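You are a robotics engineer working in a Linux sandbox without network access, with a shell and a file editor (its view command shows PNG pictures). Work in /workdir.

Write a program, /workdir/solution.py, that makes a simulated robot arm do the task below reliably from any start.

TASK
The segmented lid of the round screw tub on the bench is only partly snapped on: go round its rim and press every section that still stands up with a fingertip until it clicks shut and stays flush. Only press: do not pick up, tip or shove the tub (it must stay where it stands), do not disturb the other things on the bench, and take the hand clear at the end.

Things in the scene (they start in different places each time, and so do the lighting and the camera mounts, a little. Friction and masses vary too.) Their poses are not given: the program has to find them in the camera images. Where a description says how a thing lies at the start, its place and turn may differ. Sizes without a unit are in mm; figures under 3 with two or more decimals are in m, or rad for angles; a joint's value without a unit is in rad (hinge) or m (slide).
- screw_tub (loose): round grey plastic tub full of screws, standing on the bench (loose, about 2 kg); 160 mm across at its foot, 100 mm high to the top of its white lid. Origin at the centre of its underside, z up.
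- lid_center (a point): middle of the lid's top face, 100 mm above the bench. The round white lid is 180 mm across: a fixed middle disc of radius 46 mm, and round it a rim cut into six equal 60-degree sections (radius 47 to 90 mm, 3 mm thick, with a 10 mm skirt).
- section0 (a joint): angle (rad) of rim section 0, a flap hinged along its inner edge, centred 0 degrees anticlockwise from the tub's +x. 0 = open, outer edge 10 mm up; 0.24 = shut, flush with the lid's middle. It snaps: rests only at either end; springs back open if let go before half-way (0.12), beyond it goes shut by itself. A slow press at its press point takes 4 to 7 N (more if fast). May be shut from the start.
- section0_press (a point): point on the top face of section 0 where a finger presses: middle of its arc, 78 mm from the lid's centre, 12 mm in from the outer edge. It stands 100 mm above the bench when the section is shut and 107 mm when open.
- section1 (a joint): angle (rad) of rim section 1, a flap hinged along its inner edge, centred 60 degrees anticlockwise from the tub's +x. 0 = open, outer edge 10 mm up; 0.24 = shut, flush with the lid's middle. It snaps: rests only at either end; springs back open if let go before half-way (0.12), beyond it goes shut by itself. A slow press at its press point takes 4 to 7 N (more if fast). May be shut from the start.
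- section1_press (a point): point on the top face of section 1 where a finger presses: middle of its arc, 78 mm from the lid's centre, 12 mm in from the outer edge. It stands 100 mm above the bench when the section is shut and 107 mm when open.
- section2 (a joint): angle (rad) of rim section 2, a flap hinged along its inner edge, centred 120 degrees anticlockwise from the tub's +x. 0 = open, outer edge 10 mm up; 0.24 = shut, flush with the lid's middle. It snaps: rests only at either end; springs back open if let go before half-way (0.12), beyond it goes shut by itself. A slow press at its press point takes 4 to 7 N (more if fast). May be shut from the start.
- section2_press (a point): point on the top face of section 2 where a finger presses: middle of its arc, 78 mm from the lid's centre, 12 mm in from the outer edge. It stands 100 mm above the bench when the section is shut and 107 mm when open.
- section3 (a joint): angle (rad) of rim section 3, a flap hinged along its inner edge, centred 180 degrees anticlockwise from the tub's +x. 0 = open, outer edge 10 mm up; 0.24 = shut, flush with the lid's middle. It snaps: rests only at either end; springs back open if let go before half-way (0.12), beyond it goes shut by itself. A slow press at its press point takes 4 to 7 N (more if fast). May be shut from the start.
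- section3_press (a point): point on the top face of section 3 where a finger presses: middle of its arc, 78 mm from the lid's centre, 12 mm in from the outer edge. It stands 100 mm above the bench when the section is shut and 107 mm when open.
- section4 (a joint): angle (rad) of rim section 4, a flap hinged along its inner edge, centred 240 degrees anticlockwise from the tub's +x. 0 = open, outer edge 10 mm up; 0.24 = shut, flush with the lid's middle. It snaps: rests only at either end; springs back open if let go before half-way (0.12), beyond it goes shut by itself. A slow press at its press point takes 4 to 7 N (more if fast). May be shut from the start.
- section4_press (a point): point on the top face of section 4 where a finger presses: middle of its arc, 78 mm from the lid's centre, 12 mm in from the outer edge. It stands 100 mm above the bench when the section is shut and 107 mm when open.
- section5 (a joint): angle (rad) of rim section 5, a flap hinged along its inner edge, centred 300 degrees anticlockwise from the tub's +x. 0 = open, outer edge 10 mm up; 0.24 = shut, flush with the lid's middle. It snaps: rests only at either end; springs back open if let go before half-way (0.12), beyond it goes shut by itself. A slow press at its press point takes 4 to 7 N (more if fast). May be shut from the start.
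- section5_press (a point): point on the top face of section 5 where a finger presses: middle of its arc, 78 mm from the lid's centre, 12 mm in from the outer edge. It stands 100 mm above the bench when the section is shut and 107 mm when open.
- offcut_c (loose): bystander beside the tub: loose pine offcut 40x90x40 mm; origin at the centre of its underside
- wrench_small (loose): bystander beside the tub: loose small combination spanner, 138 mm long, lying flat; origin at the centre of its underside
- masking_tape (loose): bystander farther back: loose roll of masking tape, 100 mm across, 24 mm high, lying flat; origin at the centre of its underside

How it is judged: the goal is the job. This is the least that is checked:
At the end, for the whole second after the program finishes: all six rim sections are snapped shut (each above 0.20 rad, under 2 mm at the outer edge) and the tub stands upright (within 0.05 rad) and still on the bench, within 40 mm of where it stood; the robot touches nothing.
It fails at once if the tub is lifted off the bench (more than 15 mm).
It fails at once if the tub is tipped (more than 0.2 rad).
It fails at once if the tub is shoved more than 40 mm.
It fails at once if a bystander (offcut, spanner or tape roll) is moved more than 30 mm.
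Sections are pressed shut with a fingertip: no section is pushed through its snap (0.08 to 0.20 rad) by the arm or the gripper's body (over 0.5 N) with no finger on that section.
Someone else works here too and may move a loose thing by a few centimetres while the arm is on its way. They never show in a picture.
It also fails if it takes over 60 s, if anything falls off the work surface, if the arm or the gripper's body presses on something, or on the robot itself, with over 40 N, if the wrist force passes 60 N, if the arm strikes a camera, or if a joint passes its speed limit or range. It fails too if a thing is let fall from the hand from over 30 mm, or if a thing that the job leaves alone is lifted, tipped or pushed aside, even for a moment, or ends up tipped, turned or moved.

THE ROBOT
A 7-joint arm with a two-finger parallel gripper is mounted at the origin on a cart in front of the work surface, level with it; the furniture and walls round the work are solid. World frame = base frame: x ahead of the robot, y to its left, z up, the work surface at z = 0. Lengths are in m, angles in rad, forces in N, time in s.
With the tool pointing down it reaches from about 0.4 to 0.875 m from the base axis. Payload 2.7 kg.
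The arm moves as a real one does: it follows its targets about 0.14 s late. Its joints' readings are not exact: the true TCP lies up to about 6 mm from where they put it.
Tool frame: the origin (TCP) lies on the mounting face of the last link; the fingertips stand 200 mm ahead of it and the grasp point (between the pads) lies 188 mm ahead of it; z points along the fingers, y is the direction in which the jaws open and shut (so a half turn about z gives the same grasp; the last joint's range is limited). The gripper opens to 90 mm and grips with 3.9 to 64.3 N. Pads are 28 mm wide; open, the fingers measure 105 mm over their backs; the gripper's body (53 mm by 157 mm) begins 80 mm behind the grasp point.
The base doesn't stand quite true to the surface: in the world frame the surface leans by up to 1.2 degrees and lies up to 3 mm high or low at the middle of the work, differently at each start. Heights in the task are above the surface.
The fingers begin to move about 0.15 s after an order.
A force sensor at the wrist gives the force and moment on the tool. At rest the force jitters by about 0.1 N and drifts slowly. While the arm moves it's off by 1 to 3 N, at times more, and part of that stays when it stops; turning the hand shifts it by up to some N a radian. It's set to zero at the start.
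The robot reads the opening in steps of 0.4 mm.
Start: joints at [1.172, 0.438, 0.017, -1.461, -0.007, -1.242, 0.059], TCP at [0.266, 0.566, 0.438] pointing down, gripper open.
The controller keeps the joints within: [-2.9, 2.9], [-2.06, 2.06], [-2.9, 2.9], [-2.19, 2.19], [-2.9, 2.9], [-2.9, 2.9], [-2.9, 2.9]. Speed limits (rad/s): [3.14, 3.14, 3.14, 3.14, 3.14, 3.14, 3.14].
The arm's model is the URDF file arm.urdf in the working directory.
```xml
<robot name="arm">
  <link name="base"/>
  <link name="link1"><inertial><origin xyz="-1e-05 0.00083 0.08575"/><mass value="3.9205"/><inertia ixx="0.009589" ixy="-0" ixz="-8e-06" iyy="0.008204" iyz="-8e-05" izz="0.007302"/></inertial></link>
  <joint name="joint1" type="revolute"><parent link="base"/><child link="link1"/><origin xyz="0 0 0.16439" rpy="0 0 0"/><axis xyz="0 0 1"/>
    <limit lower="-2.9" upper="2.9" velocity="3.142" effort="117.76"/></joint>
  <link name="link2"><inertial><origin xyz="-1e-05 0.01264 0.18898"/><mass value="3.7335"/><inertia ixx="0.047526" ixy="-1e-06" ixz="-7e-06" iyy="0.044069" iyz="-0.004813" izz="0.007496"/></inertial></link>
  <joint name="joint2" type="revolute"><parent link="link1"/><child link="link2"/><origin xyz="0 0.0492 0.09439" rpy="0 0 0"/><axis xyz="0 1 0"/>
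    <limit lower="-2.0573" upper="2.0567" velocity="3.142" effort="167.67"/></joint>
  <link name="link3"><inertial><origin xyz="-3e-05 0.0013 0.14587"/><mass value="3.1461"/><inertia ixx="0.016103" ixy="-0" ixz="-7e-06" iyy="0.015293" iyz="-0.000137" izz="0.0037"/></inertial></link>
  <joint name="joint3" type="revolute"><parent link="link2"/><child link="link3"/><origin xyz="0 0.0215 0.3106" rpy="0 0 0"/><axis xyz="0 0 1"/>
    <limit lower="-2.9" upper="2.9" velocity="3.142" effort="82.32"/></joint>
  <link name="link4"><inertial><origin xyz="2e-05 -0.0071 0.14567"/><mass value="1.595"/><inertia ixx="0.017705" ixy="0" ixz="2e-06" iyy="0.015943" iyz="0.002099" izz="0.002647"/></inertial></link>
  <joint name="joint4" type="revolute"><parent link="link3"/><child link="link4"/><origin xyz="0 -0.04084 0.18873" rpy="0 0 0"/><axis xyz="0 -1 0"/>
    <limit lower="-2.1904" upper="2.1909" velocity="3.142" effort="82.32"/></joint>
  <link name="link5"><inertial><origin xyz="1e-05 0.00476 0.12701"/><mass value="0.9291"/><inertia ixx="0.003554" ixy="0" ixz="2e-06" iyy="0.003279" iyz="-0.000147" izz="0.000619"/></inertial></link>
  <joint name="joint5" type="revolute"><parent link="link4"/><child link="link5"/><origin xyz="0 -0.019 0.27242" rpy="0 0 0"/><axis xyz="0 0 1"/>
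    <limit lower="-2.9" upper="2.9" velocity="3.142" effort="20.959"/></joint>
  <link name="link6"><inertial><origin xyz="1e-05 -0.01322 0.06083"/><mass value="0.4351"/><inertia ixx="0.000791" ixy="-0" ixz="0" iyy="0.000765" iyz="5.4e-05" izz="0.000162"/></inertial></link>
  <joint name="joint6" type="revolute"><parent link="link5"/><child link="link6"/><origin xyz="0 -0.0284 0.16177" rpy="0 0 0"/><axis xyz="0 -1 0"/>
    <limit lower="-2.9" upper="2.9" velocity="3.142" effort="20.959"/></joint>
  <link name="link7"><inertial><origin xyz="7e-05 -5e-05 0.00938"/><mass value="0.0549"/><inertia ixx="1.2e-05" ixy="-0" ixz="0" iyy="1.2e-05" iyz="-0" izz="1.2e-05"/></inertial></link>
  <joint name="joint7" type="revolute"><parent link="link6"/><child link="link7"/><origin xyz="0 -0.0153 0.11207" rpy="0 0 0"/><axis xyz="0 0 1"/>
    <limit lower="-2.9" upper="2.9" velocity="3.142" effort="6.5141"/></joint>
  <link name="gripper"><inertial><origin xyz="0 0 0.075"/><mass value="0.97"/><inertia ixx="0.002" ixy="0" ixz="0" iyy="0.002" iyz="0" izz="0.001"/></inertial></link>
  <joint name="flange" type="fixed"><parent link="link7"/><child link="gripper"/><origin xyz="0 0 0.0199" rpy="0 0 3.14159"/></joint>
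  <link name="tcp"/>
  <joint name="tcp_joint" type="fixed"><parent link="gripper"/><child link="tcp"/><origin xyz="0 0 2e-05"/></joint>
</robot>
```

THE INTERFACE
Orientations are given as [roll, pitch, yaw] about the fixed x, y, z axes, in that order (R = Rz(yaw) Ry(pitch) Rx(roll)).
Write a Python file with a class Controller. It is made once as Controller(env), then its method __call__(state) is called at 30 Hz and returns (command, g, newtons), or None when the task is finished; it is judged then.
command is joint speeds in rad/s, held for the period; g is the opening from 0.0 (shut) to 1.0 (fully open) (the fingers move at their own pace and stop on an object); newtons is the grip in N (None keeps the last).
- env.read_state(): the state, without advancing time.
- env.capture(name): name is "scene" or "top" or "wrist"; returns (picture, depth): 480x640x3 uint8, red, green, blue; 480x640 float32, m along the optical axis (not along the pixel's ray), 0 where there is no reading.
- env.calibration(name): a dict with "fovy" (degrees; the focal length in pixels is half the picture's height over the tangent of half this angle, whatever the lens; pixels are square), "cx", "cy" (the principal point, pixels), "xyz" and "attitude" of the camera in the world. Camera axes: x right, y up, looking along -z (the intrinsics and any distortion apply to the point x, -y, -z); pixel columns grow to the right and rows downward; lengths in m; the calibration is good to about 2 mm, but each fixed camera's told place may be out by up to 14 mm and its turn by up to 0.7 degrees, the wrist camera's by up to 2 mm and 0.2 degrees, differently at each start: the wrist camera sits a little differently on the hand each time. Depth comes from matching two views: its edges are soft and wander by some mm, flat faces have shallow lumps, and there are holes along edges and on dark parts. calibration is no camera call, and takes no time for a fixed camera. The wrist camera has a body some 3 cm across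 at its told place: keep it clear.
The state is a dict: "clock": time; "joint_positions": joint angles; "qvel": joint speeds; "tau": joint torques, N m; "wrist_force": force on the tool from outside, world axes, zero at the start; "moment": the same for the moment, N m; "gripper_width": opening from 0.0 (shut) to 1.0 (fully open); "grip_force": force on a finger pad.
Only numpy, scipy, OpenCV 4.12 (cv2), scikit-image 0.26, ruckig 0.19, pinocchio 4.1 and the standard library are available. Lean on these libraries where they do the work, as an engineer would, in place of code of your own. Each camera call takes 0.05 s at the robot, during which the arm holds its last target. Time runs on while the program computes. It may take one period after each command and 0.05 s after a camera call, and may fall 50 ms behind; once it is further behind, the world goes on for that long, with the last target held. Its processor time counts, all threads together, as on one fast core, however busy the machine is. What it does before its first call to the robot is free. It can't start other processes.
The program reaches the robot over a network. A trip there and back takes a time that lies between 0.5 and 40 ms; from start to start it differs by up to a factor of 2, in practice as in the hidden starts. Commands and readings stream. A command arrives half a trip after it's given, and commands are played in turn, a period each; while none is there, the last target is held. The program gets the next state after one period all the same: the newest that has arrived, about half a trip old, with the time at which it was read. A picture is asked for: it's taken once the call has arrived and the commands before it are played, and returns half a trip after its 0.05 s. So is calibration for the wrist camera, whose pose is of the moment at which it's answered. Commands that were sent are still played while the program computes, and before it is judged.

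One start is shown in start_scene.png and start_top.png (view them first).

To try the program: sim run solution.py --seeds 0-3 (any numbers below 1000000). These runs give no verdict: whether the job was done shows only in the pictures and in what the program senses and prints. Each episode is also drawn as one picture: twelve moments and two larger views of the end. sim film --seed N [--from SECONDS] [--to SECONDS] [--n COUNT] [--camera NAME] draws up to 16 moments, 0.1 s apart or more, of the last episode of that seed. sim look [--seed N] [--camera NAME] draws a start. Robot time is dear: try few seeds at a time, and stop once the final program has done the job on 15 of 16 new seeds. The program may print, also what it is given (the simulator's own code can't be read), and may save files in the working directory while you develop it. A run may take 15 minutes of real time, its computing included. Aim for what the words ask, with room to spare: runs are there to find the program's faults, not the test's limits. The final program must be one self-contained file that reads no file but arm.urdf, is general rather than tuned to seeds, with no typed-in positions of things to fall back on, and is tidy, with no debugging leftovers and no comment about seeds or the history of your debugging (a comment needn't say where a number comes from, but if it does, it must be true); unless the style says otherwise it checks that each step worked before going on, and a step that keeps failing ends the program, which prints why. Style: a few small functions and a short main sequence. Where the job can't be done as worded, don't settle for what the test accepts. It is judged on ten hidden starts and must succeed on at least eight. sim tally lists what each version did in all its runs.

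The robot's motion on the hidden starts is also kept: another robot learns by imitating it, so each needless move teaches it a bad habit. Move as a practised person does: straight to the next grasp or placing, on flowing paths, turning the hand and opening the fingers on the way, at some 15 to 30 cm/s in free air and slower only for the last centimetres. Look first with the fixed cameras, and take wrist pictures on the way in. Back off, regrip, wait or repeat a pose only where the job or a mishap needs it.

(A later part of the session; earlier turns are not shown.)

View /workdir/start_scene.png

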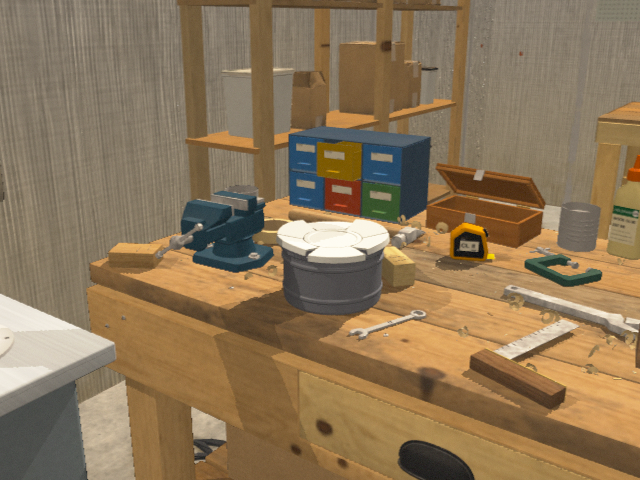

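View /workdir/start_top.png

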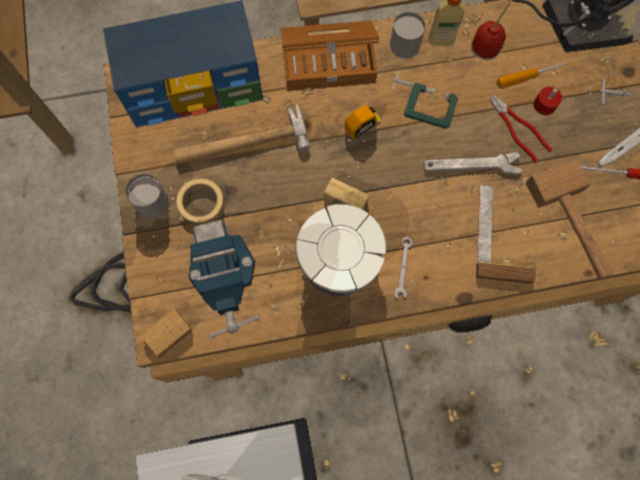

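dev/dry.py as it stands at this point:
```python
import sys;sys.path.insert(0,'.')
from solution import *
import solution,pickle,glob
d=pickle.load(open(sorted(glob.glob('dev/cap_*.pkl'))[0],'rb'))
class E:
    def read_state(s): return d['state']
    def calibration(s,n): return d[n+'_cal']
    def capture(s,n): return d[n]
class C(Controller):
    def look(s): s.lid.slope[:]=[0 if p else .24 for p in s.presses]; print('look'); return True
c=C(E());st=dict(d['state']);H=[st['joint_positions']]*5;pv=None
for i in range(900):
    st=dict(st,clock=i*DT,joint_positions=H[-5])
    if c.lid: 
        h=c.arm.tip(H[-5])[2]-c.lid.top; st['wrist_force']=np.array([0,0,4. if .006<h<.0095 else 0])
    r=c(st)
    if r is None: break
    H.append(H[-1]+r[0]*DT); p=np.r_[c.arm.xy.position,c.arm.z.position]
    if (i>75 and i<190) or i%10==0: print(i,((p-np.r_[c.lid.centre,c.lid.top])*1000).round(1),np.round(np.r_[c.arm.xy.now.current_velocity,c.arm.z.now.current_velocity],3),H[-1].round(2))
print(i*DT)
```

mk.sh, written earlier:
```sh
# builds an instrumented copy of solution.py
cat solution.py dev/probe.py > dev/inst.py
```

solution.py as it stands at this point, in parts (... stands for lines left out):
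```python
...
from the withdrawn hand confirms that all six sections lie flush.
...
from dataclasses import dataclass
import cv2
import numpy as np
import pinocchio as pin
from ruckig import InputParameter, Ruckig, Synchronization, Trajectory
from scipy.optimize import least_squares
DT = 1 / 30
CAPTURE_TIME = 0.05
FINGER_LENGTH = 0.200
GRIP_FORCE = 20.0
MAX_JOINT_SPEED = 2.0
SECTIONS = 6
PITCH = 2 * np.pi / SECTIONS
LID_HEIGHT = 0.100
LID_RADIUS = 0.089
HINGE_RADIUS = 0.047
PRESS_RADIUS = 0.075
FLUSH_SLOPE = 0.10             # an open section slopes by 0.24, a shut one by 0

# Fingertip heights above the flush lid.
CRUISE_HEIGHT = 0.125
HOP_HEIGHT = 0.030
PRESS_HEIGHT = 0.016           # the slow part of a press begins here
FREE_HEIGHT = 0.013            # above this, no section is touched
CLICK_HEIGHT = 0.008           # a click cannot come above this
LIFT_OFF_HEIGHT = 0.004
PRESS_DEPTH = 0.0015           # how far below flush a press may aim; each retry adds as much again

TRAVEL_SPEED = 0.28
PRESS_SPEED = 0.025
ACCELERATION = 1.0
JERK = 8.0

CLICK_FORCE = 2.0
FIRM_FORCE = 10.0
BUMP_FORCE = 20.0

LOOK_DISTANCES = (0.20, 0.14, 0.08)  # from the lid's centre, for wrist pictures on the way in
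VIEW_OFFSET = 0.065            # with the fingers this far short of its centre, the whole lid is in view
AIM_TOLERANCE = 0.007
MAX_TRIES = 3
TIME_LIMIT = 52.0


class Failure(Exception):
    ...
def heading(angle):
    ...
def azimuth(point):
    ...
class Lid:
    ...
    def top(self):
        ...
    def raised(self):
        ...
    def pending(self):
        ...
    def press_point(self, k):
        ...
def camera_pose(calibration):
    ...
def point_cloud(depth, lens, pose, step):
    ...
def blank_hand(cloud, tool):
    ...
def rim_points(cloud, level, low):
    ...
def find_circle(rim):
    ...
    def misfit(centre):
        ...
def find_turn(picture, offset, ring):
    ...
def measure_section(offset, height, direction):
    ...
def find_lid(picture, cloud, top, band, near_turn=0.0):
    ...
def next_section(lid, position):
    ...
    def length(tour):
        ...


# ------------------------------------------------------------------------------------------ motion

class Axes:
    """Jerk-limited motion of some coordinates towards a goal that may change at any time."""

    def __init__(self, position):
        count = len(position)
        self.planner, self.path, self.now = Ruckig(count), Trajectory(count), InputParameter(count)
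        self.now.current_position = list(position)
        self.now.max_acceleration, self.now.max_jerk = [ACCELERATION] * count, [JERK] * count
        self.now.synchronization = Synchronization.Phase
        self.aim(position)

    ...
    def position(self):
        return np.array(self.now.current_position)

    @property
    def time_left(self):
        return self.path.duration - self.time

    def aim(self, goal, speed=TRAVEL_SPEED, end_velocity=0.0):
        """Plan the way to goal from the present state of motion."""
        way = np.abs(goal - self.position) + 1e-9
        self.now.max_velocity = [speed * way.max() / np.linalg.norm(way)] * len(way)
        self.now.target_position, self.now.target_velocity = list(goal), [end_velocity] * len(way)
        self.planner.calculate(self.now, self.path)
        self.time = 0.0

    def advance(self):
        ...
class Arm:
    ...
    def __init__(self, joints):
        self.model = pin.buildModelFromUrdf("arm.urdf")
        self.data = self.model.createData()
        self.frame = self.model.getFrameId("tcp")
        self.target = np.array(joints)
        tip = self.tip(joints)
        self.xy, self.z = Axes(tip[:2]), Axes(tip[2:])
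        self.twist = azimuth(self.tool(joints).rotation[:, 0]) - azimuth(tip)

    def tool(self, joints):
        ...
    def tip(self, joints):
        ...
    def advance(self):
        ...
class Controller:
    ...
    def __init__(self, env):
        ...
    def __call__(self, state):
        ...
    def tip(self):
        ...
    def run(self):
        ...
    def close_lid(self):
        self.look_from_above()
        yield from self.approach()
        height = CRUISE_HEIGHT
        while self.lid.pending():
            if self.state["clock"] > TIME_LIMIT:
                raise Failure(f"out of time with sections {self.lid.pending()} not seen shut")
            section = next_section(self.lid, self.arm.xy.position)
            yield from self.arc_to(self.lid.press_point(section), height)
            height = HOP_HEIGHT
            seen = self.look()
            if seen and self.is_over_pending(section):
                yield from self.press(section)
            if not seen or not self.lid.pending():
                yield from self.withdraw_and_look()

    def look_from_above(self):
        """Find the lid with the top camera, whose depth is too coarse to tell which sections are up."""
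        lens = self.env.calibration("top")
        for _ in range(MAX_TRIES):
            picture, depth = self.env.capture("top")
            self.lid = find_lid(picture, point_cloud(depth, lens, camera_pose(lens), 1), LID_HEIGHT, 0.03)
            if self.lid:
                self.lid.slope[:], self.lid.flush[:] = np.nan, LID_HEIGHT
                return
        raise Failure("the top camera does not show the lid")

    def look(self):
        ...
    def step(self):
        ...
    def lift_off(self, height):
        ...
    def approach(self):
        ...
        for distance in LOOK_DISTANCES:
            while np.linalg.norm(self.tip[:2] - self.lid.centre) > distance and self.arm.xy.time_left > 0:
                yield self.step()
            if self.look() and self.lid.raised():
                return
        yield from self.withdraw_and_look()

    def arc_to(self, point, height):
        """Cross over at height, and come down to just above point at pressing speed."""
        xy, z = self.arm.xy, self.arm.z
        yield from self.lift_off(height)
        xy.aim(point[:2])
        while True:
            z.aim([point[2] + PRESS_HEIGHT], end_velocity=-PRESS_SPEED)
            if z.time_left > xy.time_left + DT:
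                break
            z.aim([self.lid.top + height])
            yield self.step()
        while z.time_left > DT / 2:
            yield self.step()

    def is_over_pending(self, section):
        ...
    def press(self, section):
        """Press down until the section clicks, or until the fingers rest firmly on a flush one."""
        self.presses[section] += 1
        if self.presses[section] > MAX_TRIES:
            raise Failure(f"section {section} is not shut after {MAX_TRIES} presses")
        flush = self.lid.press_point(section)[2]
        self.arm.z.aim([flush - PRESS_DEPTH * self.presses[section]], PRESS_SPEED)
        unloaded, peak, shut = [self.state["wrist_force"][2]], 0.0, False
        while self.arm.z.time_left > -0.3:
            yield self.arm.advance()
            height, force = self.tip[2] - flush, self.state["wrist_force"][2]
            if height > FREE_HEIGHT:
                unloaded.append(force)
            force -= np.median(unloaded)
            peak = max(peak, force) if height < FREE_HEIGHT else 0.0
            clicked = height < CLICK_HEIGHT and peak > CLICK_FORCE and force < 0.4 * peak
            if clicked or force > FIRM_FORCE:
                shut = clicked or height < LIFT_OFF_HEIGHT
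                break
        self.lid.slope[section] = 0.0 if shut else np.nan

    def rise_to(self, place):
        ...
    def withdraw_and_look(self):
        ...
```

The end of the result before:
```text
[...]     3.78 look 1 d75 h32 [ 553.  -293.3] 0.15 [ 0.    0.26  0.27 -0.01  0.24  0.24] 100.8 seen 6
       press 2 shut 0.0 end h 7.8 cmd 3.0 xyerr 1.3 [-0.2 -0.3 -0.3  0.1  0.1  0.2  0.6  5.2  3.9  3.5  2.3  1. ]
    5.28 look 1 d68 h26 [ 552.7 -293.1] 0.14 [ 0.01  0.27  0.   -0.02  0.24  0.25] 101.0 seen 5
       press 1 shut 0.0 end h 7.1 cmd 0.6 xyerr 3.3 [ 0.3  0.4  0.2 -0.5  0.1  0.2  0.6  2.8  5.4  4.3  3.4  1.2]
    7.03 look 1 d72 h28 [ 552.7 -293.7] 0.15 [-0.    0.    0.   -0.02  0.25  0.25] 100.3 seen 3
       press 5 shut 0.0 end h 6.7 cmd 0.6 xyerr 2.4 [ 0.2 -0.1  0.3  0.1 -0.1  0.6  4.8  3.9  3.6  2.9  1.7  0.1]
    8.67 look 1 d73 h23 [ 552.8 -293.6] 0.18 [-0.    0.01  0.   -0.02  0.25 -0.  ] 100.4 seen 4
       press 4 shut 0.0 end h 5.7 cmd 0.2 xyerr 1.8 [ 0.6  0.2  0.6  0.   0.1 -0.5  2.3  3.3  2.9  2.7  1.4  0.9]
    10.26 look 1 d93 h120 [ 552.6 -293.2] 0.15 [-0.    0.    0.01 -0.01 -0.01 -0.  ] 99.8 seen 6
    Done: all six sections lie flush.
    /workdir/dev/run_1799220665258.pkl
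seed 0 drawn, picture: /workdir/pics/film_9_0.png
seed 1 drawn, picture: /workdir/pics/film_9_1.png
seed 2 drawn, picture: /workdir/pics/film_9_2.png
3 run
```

```bash
cd /workdir; cat > dev/pl.py <<'E'
import pickle,glob,sys,cv2,numpy as np
fs=sys.argv[1:] or sorted(glob.glob('dev/run_*.pkl'))[-3:]; rows=[]
for fn in fs:
    d=pickle.load(open(fn,'rb'));L=d['log'];t=np.array([l['clock'] for l in L]);P=np.array([l['tip'] for l in L])-d['c'];C=np.array([l['cmd'] for l in L])-d['c'];F=np.array([l['wrist_force'][2] for l in L])
    im=np.full((420,1900,3),255,'u1')
    def line(x,y,c): cv2.polylines(im,[np.c_[x,y].astype('i4')],False,c,1,cv2.LINE_AA)
    cv2.circle(im,(250,210),135,(180,180,180)); k=np.linalg.norm(P[:,:2],axis=1)<.25
    line(250-P[k,1]*1500,210-P[k,0]*1500,(0,0,0))
    X=450+t*95; line(X,330-C[:,2]*2500,(200,200,200));line(X,330-P[:,2]*2500,(0,0,0)); line(X,330+0*t,(150,150,150));line(X,305+0*t,(150,220,150)); line(X,410-F*8,(0,0,255))
    v=np.linalg.norm(np.diff(P,axis=0),axis=1)/np.diff(t); line(X[1:],200-v*500,(255,0,0))
    rows.append(im)
cv2.imwrite('dev/o.png',np.vstack(rows))
E
python dev/pl.py
```

View /workdir/dev/o.png

View /workdir/pics/film_9_1.png

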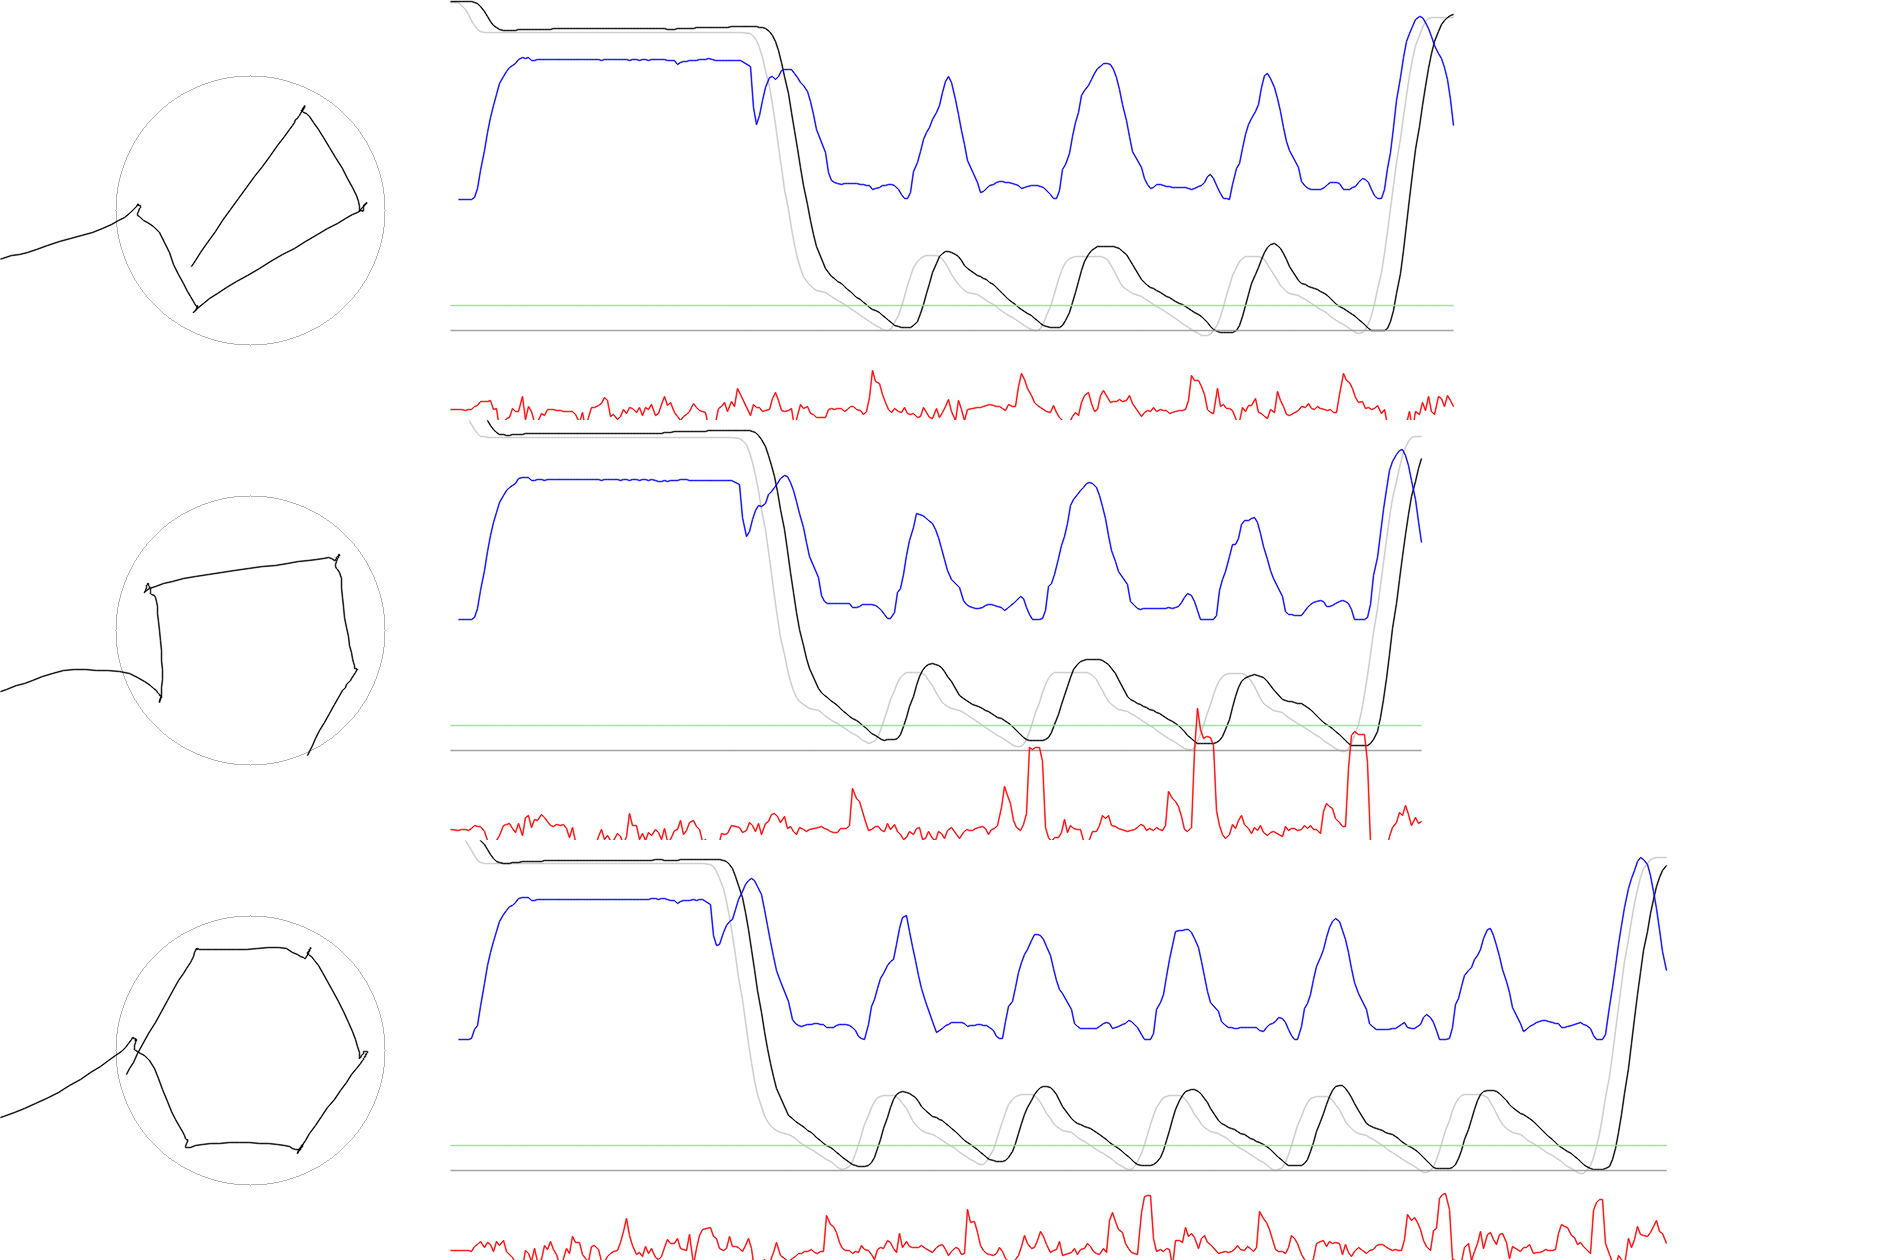

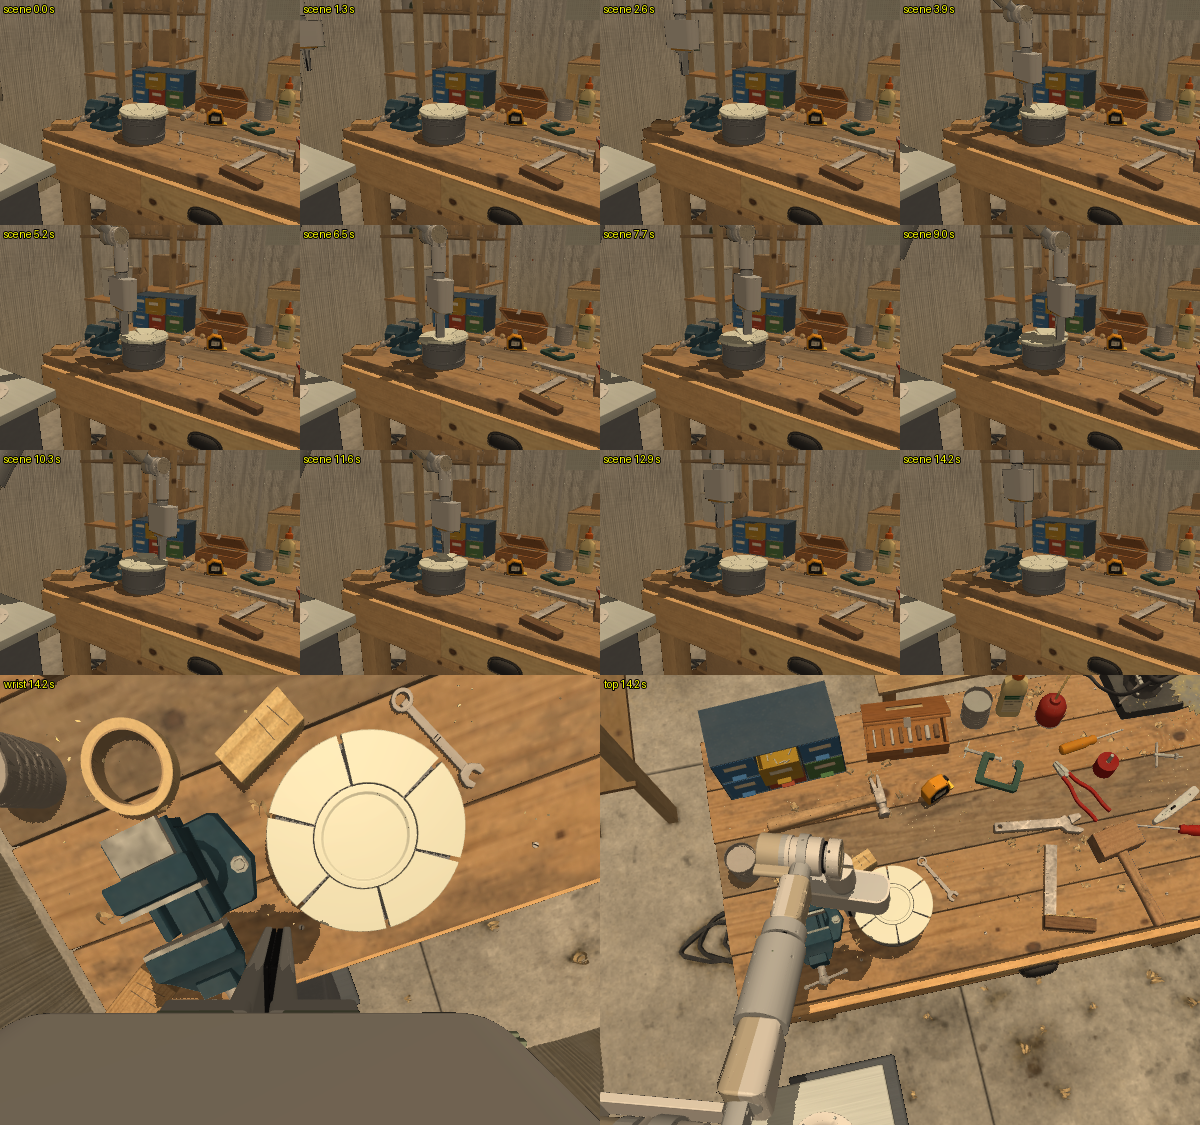

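```bash
cd /workdir; cat > dev/ed.py <<'E'
s=open('solution.py').read()
def rep(a,b):
    global s
    assert s.count(a)==1,a; s=s.replace(a,b)
rep('CRUISE_HEIGHT = 0.125','CRUISE_HEIGHT = 0.135')
rep('(0.20, 0.14, 0.08)','(0.23, 0.16, 0.09)')
rep('TRAVEL_SPEED = 0.28\n','TRAVEL_SPEED = 0.27\nVERTICAL_SPEED = 0.20\n')
rep('LIFT_OFF_HEIGHT = 0.004\n','SHUT_HEIGHT = 0.005            # firm resistance below this is a shut section\nLIFT_OFF_HEIGHT = 0.004        # the hand may start sideways from here\n')
rep('clicked or height < LIFT_OFF_HEIGHT','clicked or height < SHUT_HEIGHT')
rep('''    def __init__(self, position):
        count = len(position)
''','''    def __init__(self, position, speed):
        count = len(position)
        self.speed = speed
''')
rep('speed=TRAVEL_SPEED, end','speed=None, end')
rep('[speed * way.max()','[(speed or self.speed) * way.max()')
rep('Axes(tip[:2]), Axes(tip[2:])','Axes(tip[:2], TRAVEL_SPEED), Axes(tip[2:], VERTICAL_SPEED)')
rep('        height = CRUISE_HEIGHT\n','')
rep('            height = HOP_HEIGHT\n','')
rep('press_point(section), height)','press_point(section))')
rep('''    def arc_to(self, point, height):
        """Cross over at height, and come down to just above point at pressing speed."""
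        xy, z = self.arm.xy, self.arm.z
''','''    def arc_to(self, point):
        """Cross over clear of the sections, and come down to just above point at pressing speed."""
        xy, z = self.arm.xy, self.arm.z
        height = max(HOP_HEIGHT, z.position[0] - self.lid.top)
''')
rep('''            self.lid = find_lid(picture, point_cloud(depth, lens, camera_pose(lens), 1), LID_HEIGHT, 0.03)
''','''            cloud = point_cloud(depth, lens, camera_pose(lens), 1)
            bench = np.median(cloud[np.abs(cloud[..., 2]) < 0.04, 2])
            self.lid = find_lid(picture, cloud, bench + LID_HEIGHT, 0.03)
''')
open('solution.py','w').write(s)
E
python dev/ed.py; python dev/dry.py | tail -2; sh dev/mk.sh
cat dev/inst.py - > dev/fault.py <<'E'

_D=Controller
class Controller(_D):
    """Faults: stale lid place after the approach look; a short press; a press believed shut that is not; a blind look."""
    n=0;m=0
    def approach(s):
        yield from super().approach()
        s.lid.centre=s.lid.centre+[-.03,.025]; s.lid.turn+=.25
    def look(s):
        s.m+=1
        if s.m==7: print('blind'); return False
        return super().look()
    def press(s,k):
        s.n+=1
        if s.n in(1,3): s.lid.flush[:]=s.lid.top+.012
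        yield from super().press(k)
        if s.n in(1,3): s.lid.flush-=.012
        if s.n==3: s.lid.slope[k]=0
E
sim run dev/fault.py --seeds 3-4; sim run dev/inst.py --seeds 5-10 | cut -c1-150
```

```text
Done: all six sections lie flush.
12.8
seed 3: ran (18.47 s)
  peaks (forces smoothed over 0.04 s; joint_speed as a share of its limit): {'wrist_N': 16.95, 'joint_speed': 0.21}
  printed:
    top [ 496.692 -335.876] 0.29
    3.03 look 1 d216 h138 [ 495.8 -328.7] 0.29 [ 0.27  0.26 -0.02  0.23  0.23  0.25] 98.7 seen 6
    3.99 look 1 d106 h29 [ 495.1 -328.9] 0.27 [ 0.27  0.25 -0.02  0.23  0.23  0.24] 99.2 seen 6
    4.72 look 1 d75 h22 [ 495.5 -329.1] 0.26 [ 0.27  0.29 -0.02  0.23  0.24  0.26] 99.2 seen 5
       press 1 shut nan end h 0.3 cmd -1.5 xyerr 0.9 [-0.1 -0.4 -0.1 -0.3 -0.1 -0.2 -0.4 -0.1 -0.3 -0.3 -0.2 -0.2]
    5.71 look 1 d74 h12 [ 495.8 -329.1] 0.25 [ 0.27  0.27 -0.02  0.23  0.24  0.26] 99.5 seen 5
       press 1 shut 0.0 end h 6.9 cmd -0.8 xyerr 2.7 [-0.1  0.3 -0.2 -0.   0.5  0.3  0.1  0.   3.7  4.3  2.8  1.5]
    7.31 look 1 d74 h24 [ 494.9 -329.5] 0.25 [ 0.28  0.   -0.02  0.23  0.24  0.26] 99.6 seen 3
       press 0 shut nan end h 0.5 cmd -1.5 xyerr 1.8 [ 0.1  0.  -0.1 -0.2  1.   2.8  3.3  3.4  3.3  3.2  3.   3. ]
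    8.74 look 1 d73 h23 [ 494.8 -329.5] 0.27 [ 0.27  0.   -0.02  0.23  0.24  0.23] 100.5 seen 3
       press 5 shut 0.0 end h 5.6 cmd -0.1 xyerr 2.6 [-0.2 -0.1  0.1 -0.1 -0.7  0.6  4.5  2.9  3.4  3.2  2.1  1. ]
    blind
    11.27 look 1 d87 h129 [ 494.5 -329.6] 0.28 [ 0.27  0.01 -0.01  0.22  0.23  0.  ] 98.7 seen 6
    12.22 look 1 d75 h28 [ 494.5 -329.1] 0.23 [ 0.29  0.01 -0.01  0.22  0.23  0.01] 100.0 seen 3
       press 0 shut 0.0 end h 7.8 cmd 2.2 xyerr 2.9 [-0.4 -0.2  0.1  0.  -0.6 -0.2  2.8  4.1  3.4  2.7  2.   0.9]
    13.82 look 1 d69 h26 [ 494.4 -329.3] 0.30 [ 0.02  0.04 -0.01  0.22  0.24  0.01] 99.6 seen 4
       press 4 shut 0.0 end h 5.3 cmd 0.3 xyerr 4.0 [ 0.1 -0.3 -0.1 -0.8 -0.3 -0.3  3.8  3.5  3.3  2.2  1.5  0.6]
    15.38 look 1 d74 h25 [ 494.9 -329.1] 0.30 [ 0.02  0.   -0.    0.28 -0.    0.01] 98.5 seen 6
       press 3 shut 0.0 end h 7.9 cmd 2.9 xyerr 0.9 [ 0.1 -0.1 -0.4 -0.6 -0.5 -0.4 -0.4 -0.2  4.7  3.5  3.1  1.3]
    17.11 look 1 d87 h126 [ 494.4 -329.1] 0.30 [ 0.02  0.   -0.03 -0.02 -0.    0.01] 98.9 seen 6
    Done: all six sections lie flush.
    /workdir/dev/run_1799220777884.pkl
seed 4: ran (17.02 s, 0.06 s of it while the program computed)
  peaks (forces smoothed over 0.04 s; joint_speed as a share of its limit): {'wrist_N': 22.24, 'joint_speed': 0.23}
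  printed:
    top [ 441.683 -333.174] 0.39
    2.97 look 1 d237 h133 [ 451.6 -340.9] 0.39 [ 0.24 -0.01  0.25  0.26   nan   nan] 103.5 seen 4
    3.90 look 1 d77 h31 [ 452.3 -339.1] 0.38 [ 0.24 -0.01  0.25  0.27  0.01  0.24] 103.4 seen 4
    4.57 look 1 d74 h20 [ 451.5 -339.7] 0.41 [ 0.24 -0.01  0.25  0.27  0.    0.24] 104.0 seen 3
       press 0 shut nan end h -0.3 cmd -1.5 xyerr 1.3 [0.7 0.7 0.8 0.5 2.2 3.5 3.3 3.2 3.1 3.2 2.9 3. ]
    5.49 look 1 d75 h12 [ 452.  -339.6] 0.40 [ 0.23 -0.01  0.25  0.27  0.    0.24] 104.0 seen 3
       press 0 shut 0.0 end h 7.5 cmd -1.0 xyerr 2.4 [-0.2 -0.3 -0.4  0.2  0.3 -0.2  0.7  4.8  3.3  3.5  2.4  1. ]
    7.22 look 1 d74 h24 [ 451.  -339.4] 0.40 [-0.04 -0.01  0.25  0.27 -0.    0.22] 104.8 seen 3
       press 5 shut nan end h 0.2 cmd -1.5 xyerr 2.8 [0.4 0.3 0.1 0.5 0.4 0.2 0.1 0.3 0.1 0.8 0.8 1.2]
    8.78 look 1 d73 h23 [ 451.1 -339.4] 0.41 [-0.02 -0.01  0.25  0.28  0.01  0.24] 103.6 seen 5
       press 3 shut 0.0 end h 7.6 cmd 2.6 xyerr 1.0 [ 0.5  0.4  0.8  1.   1.   0.6  5.1  3.8  3.6  2.6  1.  -0.1]
    blind
    11.27 look 1 d64 h127 [ 450.8 -339.3] 0.40 [-0.02 -0.01  0.25  0.01  0.01  0.24] 103.4 seen 6
    12.22 look 1 d73 h31 [ 451.4 -339.2] 0.40 [-0.01 -0.01  0.28  0.01  0.01  0.24] 103.1 seen 5
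       press 2 shut 0.0 end h 7.2 cmd 2.8 xyerr 0.8 [-0.  -0.2 -0.1 -0.2 -0.1  5.8  3.6  3.5  1.8  0.9  0.2 -0. ]
    13.93 look 1 d71 h22 [ 450.9 -339.6] 0.40 [-0.02 -0.01  0.    0.01 -0.03  0.21] 104.6 seen 3
       press 5 shut 0.0 end h 7.7 cmd 1.3 xyerr 3.4 [ 0.1  0.2  0.2 -0.1  1.9  3.3  2.5  2.8  2.3  2.4  1.7  1.1]
    15.59 look 1 d54 h134 [ 450.9 -339.2] 0.40 [-0.02 -0.01  0.02  0.01 -0.   -0.01] 103.6 seen 6
    Done: all six sections lie flush.
    /workdir/dev/run_1799220777224.pkl
seed 3 drawn, picture: /workdir/pics/film_11_3.png
seed 4 drawn, picture: /workdir/pics/film_11_4.png
2 run
seed 5: ran (13.29 s)
  peaks (forces smoothed over 0.04 s; joint_speed as a share of its limit): {'wrist_N': 13.56, 'joint_speed': 0.2}
  printed:
    top [ 541.256 -333.876] -0.39
    3.07 look 1 d226 h139 [ 540.  -337.1] -0.39 [  nan  0.26  0.27 -0.01  0.24   nan] 98.9 seen 4
    4.03 look 1 d76 h31 [ 540.  -337.6] -0.40 [0.25 0.25 0.3  0.02 0.24 0.23] 98.7 seen 6
       press 2 shut 0.0 end h 7.5 cmd 2.7 xyerr 0.4 [ 0.4  0.4  0.5  0.7  0.5  2.5  5.6  3.7  3.4  2.1  1.  -0.2]
    5.52 look 1 d71 h24 [ 539.9 -337.4] -0.42 [0.24 0.27 0.   0.02 0.23 0.23] 98.9 seen 4
       press 1 shut 0.0 end h 8.0 cmd 1.1 xyerr 1.9 [0.7 0.8 0.5 0.5 0.9 4.9 3.4 3.1 3.  1.5 1.6 0.8]
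    7.11 look 1 d75 h27 [ 539. -338.] -0.41 [0.26 0.02 0.   0.02 0.23 0.21] 98.6 seen 3
       press 0 shut 0.0 end h 7.0 cmd 1.2 xyerr 2.5 [0.4 0.  0.1 0.3 0.  4.  3.8 3.2 2.8 1.8 1.3 0. ]
    8.68 look 1 d73 h25 [ 538.8 -338. ] -0.37 [-0.01  0.02  0.    0.02  0.23  0.26] 97.9 seen 3
       press 5 shut 0.0 end h 7.6 cmd 1.9 xyerr 2.6 [0.3 0.4 0.4 0.5 0.5 0.7 3.4 3.8 3.5 2.7 1.9 0.9]
    10.24 look 1 d71 h23 [ 539.4 -337.5] -0.38 [-0.01  0.    0.03  0.02  0.25 -0.01] 98.1 seen 5
       press 4 shut 0.0 end h 7.2 cmd 1.1 xyerr 2.0 [ 0.1  0.2 -0.   0.4  0.2  0.1  0.5  4.4  4.   3.2  1.8  0.7]
    11.93 look 1 d96 h126 [ 538.9 -337.5] -0.39 [-0.01  0.01  0.    0.01 -0.02 -0.02] 97.6 seen 6
    Done: all six sections lie flush.
    /workdir/dev/run_1799220829949.pkl
seed 6: ran (14.77 s)
  peaks (forces smoothed over 0.04 s; joint_speed as a share of its limit): {'wrist_N': 7.39, 'joint_speed': 0.21}
  printed:
    top [ 488.08  -332.966] -0.13
    2.99 look 1 d229 h131 [ 485.9 -335.1] -0.15 [ nan 0.24 0.26 0.26 0.26  nan] 105.4 seen 4
    3.92 look 1 d74 h30 [ 485.8 -333.3] -0.13 [0.23 0.24 0.28 0.26 0.26 0.24] 105.3 seen 6
       press 2 shut 0.0 end h 6.4 cmd 1.7 xyerr 2.2 [0.3 0.2 0.2 0.1 0.3 0.3 0.3 4.4 4.3 3.8 2.9 1.6]
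    5.48 look 1 d67 h27 [ 486.3 -332.9] -0.17 [0.23 0.24 0.   0.26 0.26 0.24] 104.9 seen 4
       press 1 shut 0.0 end h 4.3 cmd -1.1 xyerr 0.5 [-0.1  0.1  0.5  0.4  0.1  0.6  4.8  4.6  3.6  3.   2.5  1.5]
    7.12 look 1 d75 h26 [ 485.7 -333.4] -0.17 [0.25 0.   0.   0.26 0.26 0.25] 105.3 seen 2
       press 0 shut 0.0 end h 5.5 cmd -0.9 xyerr 3.8 [-0.  -0.1 -0.3  0.1 -0.1 -0.5  1.6  4.8  3.7  3.3  2.3  1.7]
    8.68 look 1 d75 h28 [ 485.1 -333.6] -0.12 [-0.02 -0.01  0.    0.26  0.26  0.25] 104.8 seen 3
       press 5 shut 0.0 end h 6.1 cmd 0.9 xyerr 3.5 [0.1 0.7 0.6 0.3 0.  0.3 0.6 5.  3.1 2.9 2.8 1.6]
    10.23 look 1 d71 h25 [ 485.  -333.6] -0.11 [-0.02 -0.01  0.    0.26  0.28 -0.01] 104.9 seen 4
       press 4 shut 0.0 end h 4.7 cmd -0.7 xyerr 0.9 [ 0.5  0.5  0.3  0.3 -0.1 -0.4 -0.2  4.5  3.1  3.4  2.3  0.9]
    11.79 look 1 d74 h24 [ 485.4 -333.3] -0.13 [-0.01 -0.01  0.    0.29  0.01 -0.01] 105.2 seen 6
       press 3 shut 0.0 end h 7.5 cmd 2.1 xyerr 3.0 [0.3 0.6 0.6 0.7 0.5 0.2 0.4 0.2 5.2 3.8 4.  2.3]
    13.42 look 1 d74 h126 [ 485.  -333.2] -0.13 [-0.01 -0.01  0.    0.02  0.   -0.  ] 104.9 seen 6
    Done: all six sections lie flush.
    /workdir/dev/run_1799220835180.pkl
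seed 7: ran (11.65 s)
  peaks (forces smoothed over 0.04 s; joint_speed as a share of its limit): {'wrist_N': 5.15, 'joint_speed': 0.2}
  printed:
    top [ 530.093 -290.099] 0.12
    2.89 look 1 d224 h134 [ 525.3 -293.9] 0.13 [ 0.26  0.27 -0.    0.23   nan -0.  ] 103.7 seen 5
    3.81 look 1 d78 h31 [ 525.4 -293.8] 0.09 [ 0.26  0.28 -0.    0.23  0.24 -0.01] 104.0 seen 4
       press 1 shut 0.0 end h 6.6 cmd 1.7 xyerr 2.0 [-0.5 -0.1  0.1  0.3  0.1 -0.  -0.3  5.2  3.9  3.6  2.6  1.2]
    5.30 look 1 d74 h25 [ 524.7 -294.2] 0.05 [ 0.28  0.   -0.    0.23  0.24 -0.  ] 103.4 seen 3
       press 0 shut 0.0 end h 6.9 cmd 0.9 xyerr 3.3 [-0.2 -0.3 -0.4 -0.3  0.3  2.2  4.2  3.7  3.8  2.   1.1  0.7]
    7.05 look 1 d71 h25 [ 524.  -294.4] 0.14 [ 0.01  0.   -0.    0.23  0.27 -0.  ] 103.2 seen 4
       press 4 shut 0.0 end h 6.3 cmd 1.3 xyerr 4.6 [ 0.3 -0.1 -0.3 -0.3 -0.   0.3  0.1  3.5  3.9  3.1  2.8  1.4]
    8.61 look 1 d74 h25 [ 524.6 -293.9] 0.12 [ 0.01  0.01 -0.    0.26 -0.02 -0.01] 102.9 seen 6
       press 3 shut 0.0 end h 7.0 cmd 2.1 xyerr 2.7 [ 0.  -0.1  0.3  0.1 -0.2 -0.2 -0.4  1.7  4.1  3.1  2.3  0.5]
    10.29 look 1 d79 h126 [ 524.2 -294.1] 0.12 [ 0.01  0.01 -0.   -0.02 -0.01 -0.  ] 103.5 seen 6
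    Done: all six sections lie flush.
    /workdir/dev/run_1799220826650.pkl
seed 8: ran (13.36 s)
  peaks (forces smoothed over 0.04 s; joint_speed as a share of its limit): {'wrist_N': 8.36, 'joint_speed': 0.2}
  printed:
    top [ 554.269 -350.564] 0.11
    3.12 look 1 d219 h136 [ 551.1 -345.4] 0.11 [  nan  0.24 -0.01  0.25  0.25  0.25] 102.3 seen 5
    4.06 look 1 d74 h32 [ 551.6 -342.9] 0.08 [ 0.25  0.25 -0.01  0.28  0.26  0.25] 102.2 seen 5
       press 1 shut 0.0 end h 5.8 cmd 0.7 xyerr 2.4 [-0.1  0.1  0.3  0.   0.1  0.3  0.7  6.   4.3  4.7  2.6  1.1]
    5.62 look 1 d72 h25 [ 551.5 -342.8] 0.07 [ 0.26  0.   -0.01  0.28  0.29  0.25] 102.3 seen 3
       press 0 shut 0.0 end h 7.4 cmd 0.6 xyerr 2.0 [ 0.3 -0.3  0.2 -0.2 -0.2  0.4  1.4  4.1  3.3  3.9  2.3  1.4]
    7.21 look 1 d73 h30 [ 550.8 -343.6] 0.10 [-0.02  0.   -0.01  0.28  0.29  0.2 ] 101.5 seen 3
       press 5 shut 0.0 end h 5.8 cmd 0.4 xyerr 1.7 [ 1.2  0.8  0.3  0.  -0.1  0.3  4.1  3.6  3.6  3.4  2.4  1.4]
    8.81 look 1 d73 h25 [ 551.  -343.5] 0.13 [-0.01 -0.03 -0.01  0.28  0.29 -0.  ] 101.5 seen 4
       press 4 shut 0.0 end h 7.8 cmd 1.6 xyerr 1.5 [ 0.3  0.6  0.4  0.5 -0.1 -0.4 -0.1  0.4  5.2  4.   3.7  1.4]
    10.30 look 1 d74 h25 [ 551.3 -343.1] 0.11 [-0.01 -0.01 -0.01  0.3   0.01 -0.  ] 101.0 seen 6
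       press 3 shut 0.0 end h 7.2 cmd 1.6 xyerr 2.9 [ 0.2  0.6  0.6  0.5  0.4 -0.4  0.3  5.3  2.8  2.7  1.1  0.1]
    12.00 look 1 d80 h126 [ 550.4 -343.4] 0.11 [-0.01 -0.02  0.01  0.    0.01 -0.  ] 101.1 seen 6
    Done: all six sections lie flush.
    /workdir/dev/run_1799220839876.pkl
seed 9: ran (13.4 s)
  peaks (forces smoothed over 0.04 s; joint_speed as a share of its limit): {'wrist_N': 5.47, 'joint_speed': 0.23}
  printed:
    top [ 536.175 -331.327] 0.29
    3.02 look 1 d230 h134 [ 519.9 -339.3] 0.28 [0.24 0.23 0.25 0.26  nan 0.25] 101.9 seen 5
    3.94 look 1 d78 h30 [ 519.7 -339.9] 0.28 [0.23 0.28 0.25 0.28 0.01 0.25] 102.3 seen 5
       press 1 shut 0.0 end h 6.1 cmd 1.5 xyerr 1.4 [-0.3  0.3  0.1  0.  -0.1 -0.3  2.1  5.1  4.3  4.   2.1  1.1]
    5.50 look 1 d73 h25 [ 519.5 -339.6] 0.28 [0.25 0.   0.25 0.28 0.01 0.25] 102.1 seen 3
       press 0 shut 0.0 end h 6.1 cmd -0.1 xyerr 3.5 [-0.7 -0.2 -0.   0.1 -0.1 -0.1  2.4  3.7  3.4  2.7  1.4  0.6]
    7.15 look 1 d74 h25 [ 518.4 -339.5] 0.29 [-0.04  0.    0.25  0.28  0.02  0.21] 102.5 seen 3
       press 5 shut 0.0 end h 5.7 cmd 0.1 xyerr 3.1 [ 0.3  0.  -0.2 -0.2 -0.1 -0.   4.3  3.4  3.7  2.9  2.2  1. ]
    8.91 look 1 d65 h25 [ 518.7 -339.6] 0.29 [-0.01 -0.02  0.26  0.24  0.01  0.  ] 101.3 seen 6
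       press 3 shut 0.0 end h 6.7 cmd 1.3 xyerr 0.5 [-0.   0.1  0.4  0.1 -0.1 -0.9 -0.6 -0.1  4.8  2.6  2.6  1.1]
    10.43 look 1 d72 h25 [ 518.9 -339.8] 0.29 [-0.02 -0.02  0.25  0.01  0.01  0.  ] 101.8 seen 5
       press 2 shut 0.0 end h 6.8 cmd 2.1 xyerr 2.3 [-1.1 -0.6 -0.6  0.2 -0.4 -0.4  0.7  4.7  3.8  3.8  2.6  0.6]
    12.05 look 1 d67 h126 [ 518.6 -340. ] 0.29 [-0.02 -0.02 -0.   -0.    0.02  0.  ] 101.7 seen 6
    Done: all six sections lie flush.
    /workdir/dev/run_1799220880670.pkl
seed 10: ran (12.77 s)
  peaks (forces smoothed over 0.04 s; joint_speed as a share of its limit): {'wrist_N': 9.9, 'joint_speed': 0.2}
  printed:
    top [ 497.414 -250.785] -0.48
    2.73 look 1 d227 h135 [ 495.5 -256.3] -0.47 [0.24 0.25 0.24 0.01 0.26  nan] 102.5 seen 5
    3.66 look 1 d77 h33 [ 495.8 -256.4] -0.48 [0.24 0.24 0.29 0.03 0.25 0.24] 102.5 seen 6
       press 2 shut 0.0 end h 7.1 cmd 2.6 xyerr 0.2 [-0.   0.4 -0.1 -0.1 -0.4  2.2  4.1  3.6  3.3  2.   0.8  0.2]
    5.15 look 1 d72 h25 [ 495.2 -256.8] -0.51 [0.24 0.25 0.   0.03 0.25 0.24] 101.8 seen 3
       press 1 shut 0.0 end h 7.3 cmd 1.1 xyerr 2.4 [ 0.   0.  -0.3  0.1  1.3  4.5  3.1  2.9  2.5  1.3  0.7 -0.1]
    6.78 look 1 d73 h25 [ 495.  -257.7] -0.48 [0.24 0.01 0.   0.03 0.25 0.23] 102.0 seen 3
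       press 0 shut 0.0 end h 7.7 cmd 1.7 xyerr 2.9 [ 0.1 -0.  -0.2 -0.3 -0.4 -0.3  2.3  4.   3.8  3.3  2.5  1.5]
    8.32 look 1 d73 h24 [ 494.9 -257.2] -0.47 [-0.01 -0.01  0.    0.03  0.25  0.25] 102.1 seen 3
       press 5 shut 0.0 end h 7.9 cmd 2.5 xyerr 1.8 [-0.   0.5  1.2  0.9  0.2 -0.1 -0.5  2.9  2.8  2.8  2.3  1.2]
    9.78 look 1 d73 h24 [ 495.1 -256.9] -0.47 [-0.02 -0.01 -0.    0.03  0.26 -0.01] 102.1 seen 5
       press 4 shut 0.0 end h 7.5 cmd 2.0 xyerr 1.2 [-0.2  0.   0.2  0.3  0.5  0.6  0.1  4.3  4.7  4.2  2.2  0.6]
    11.40 look 1 d92 h126 [ 495.  -256.4] -0.47 [-0.01 -0.01  0.    0.01 -0.   -0.  ] 102.7 seen 6
    Done: all six sections lie flush.
    /workdir/dev/run_1799220873559.pkl
seed 5 drawn, picture: /workdir/pics/film_17_5.png
seed 6 drawn, picture: /workdir/pics/film_17_6.png
seed 7 drawn, picture: /workdir/pics/film_17_7.png
seed 8 drawn, picture: /workdir/pics/film_17_8.png
seed 9 drawn, picture: /workdir/pics/film_17_9.png
seed 10 drawn, picture: /workdir/pics/film_17_10.png
6 run
```

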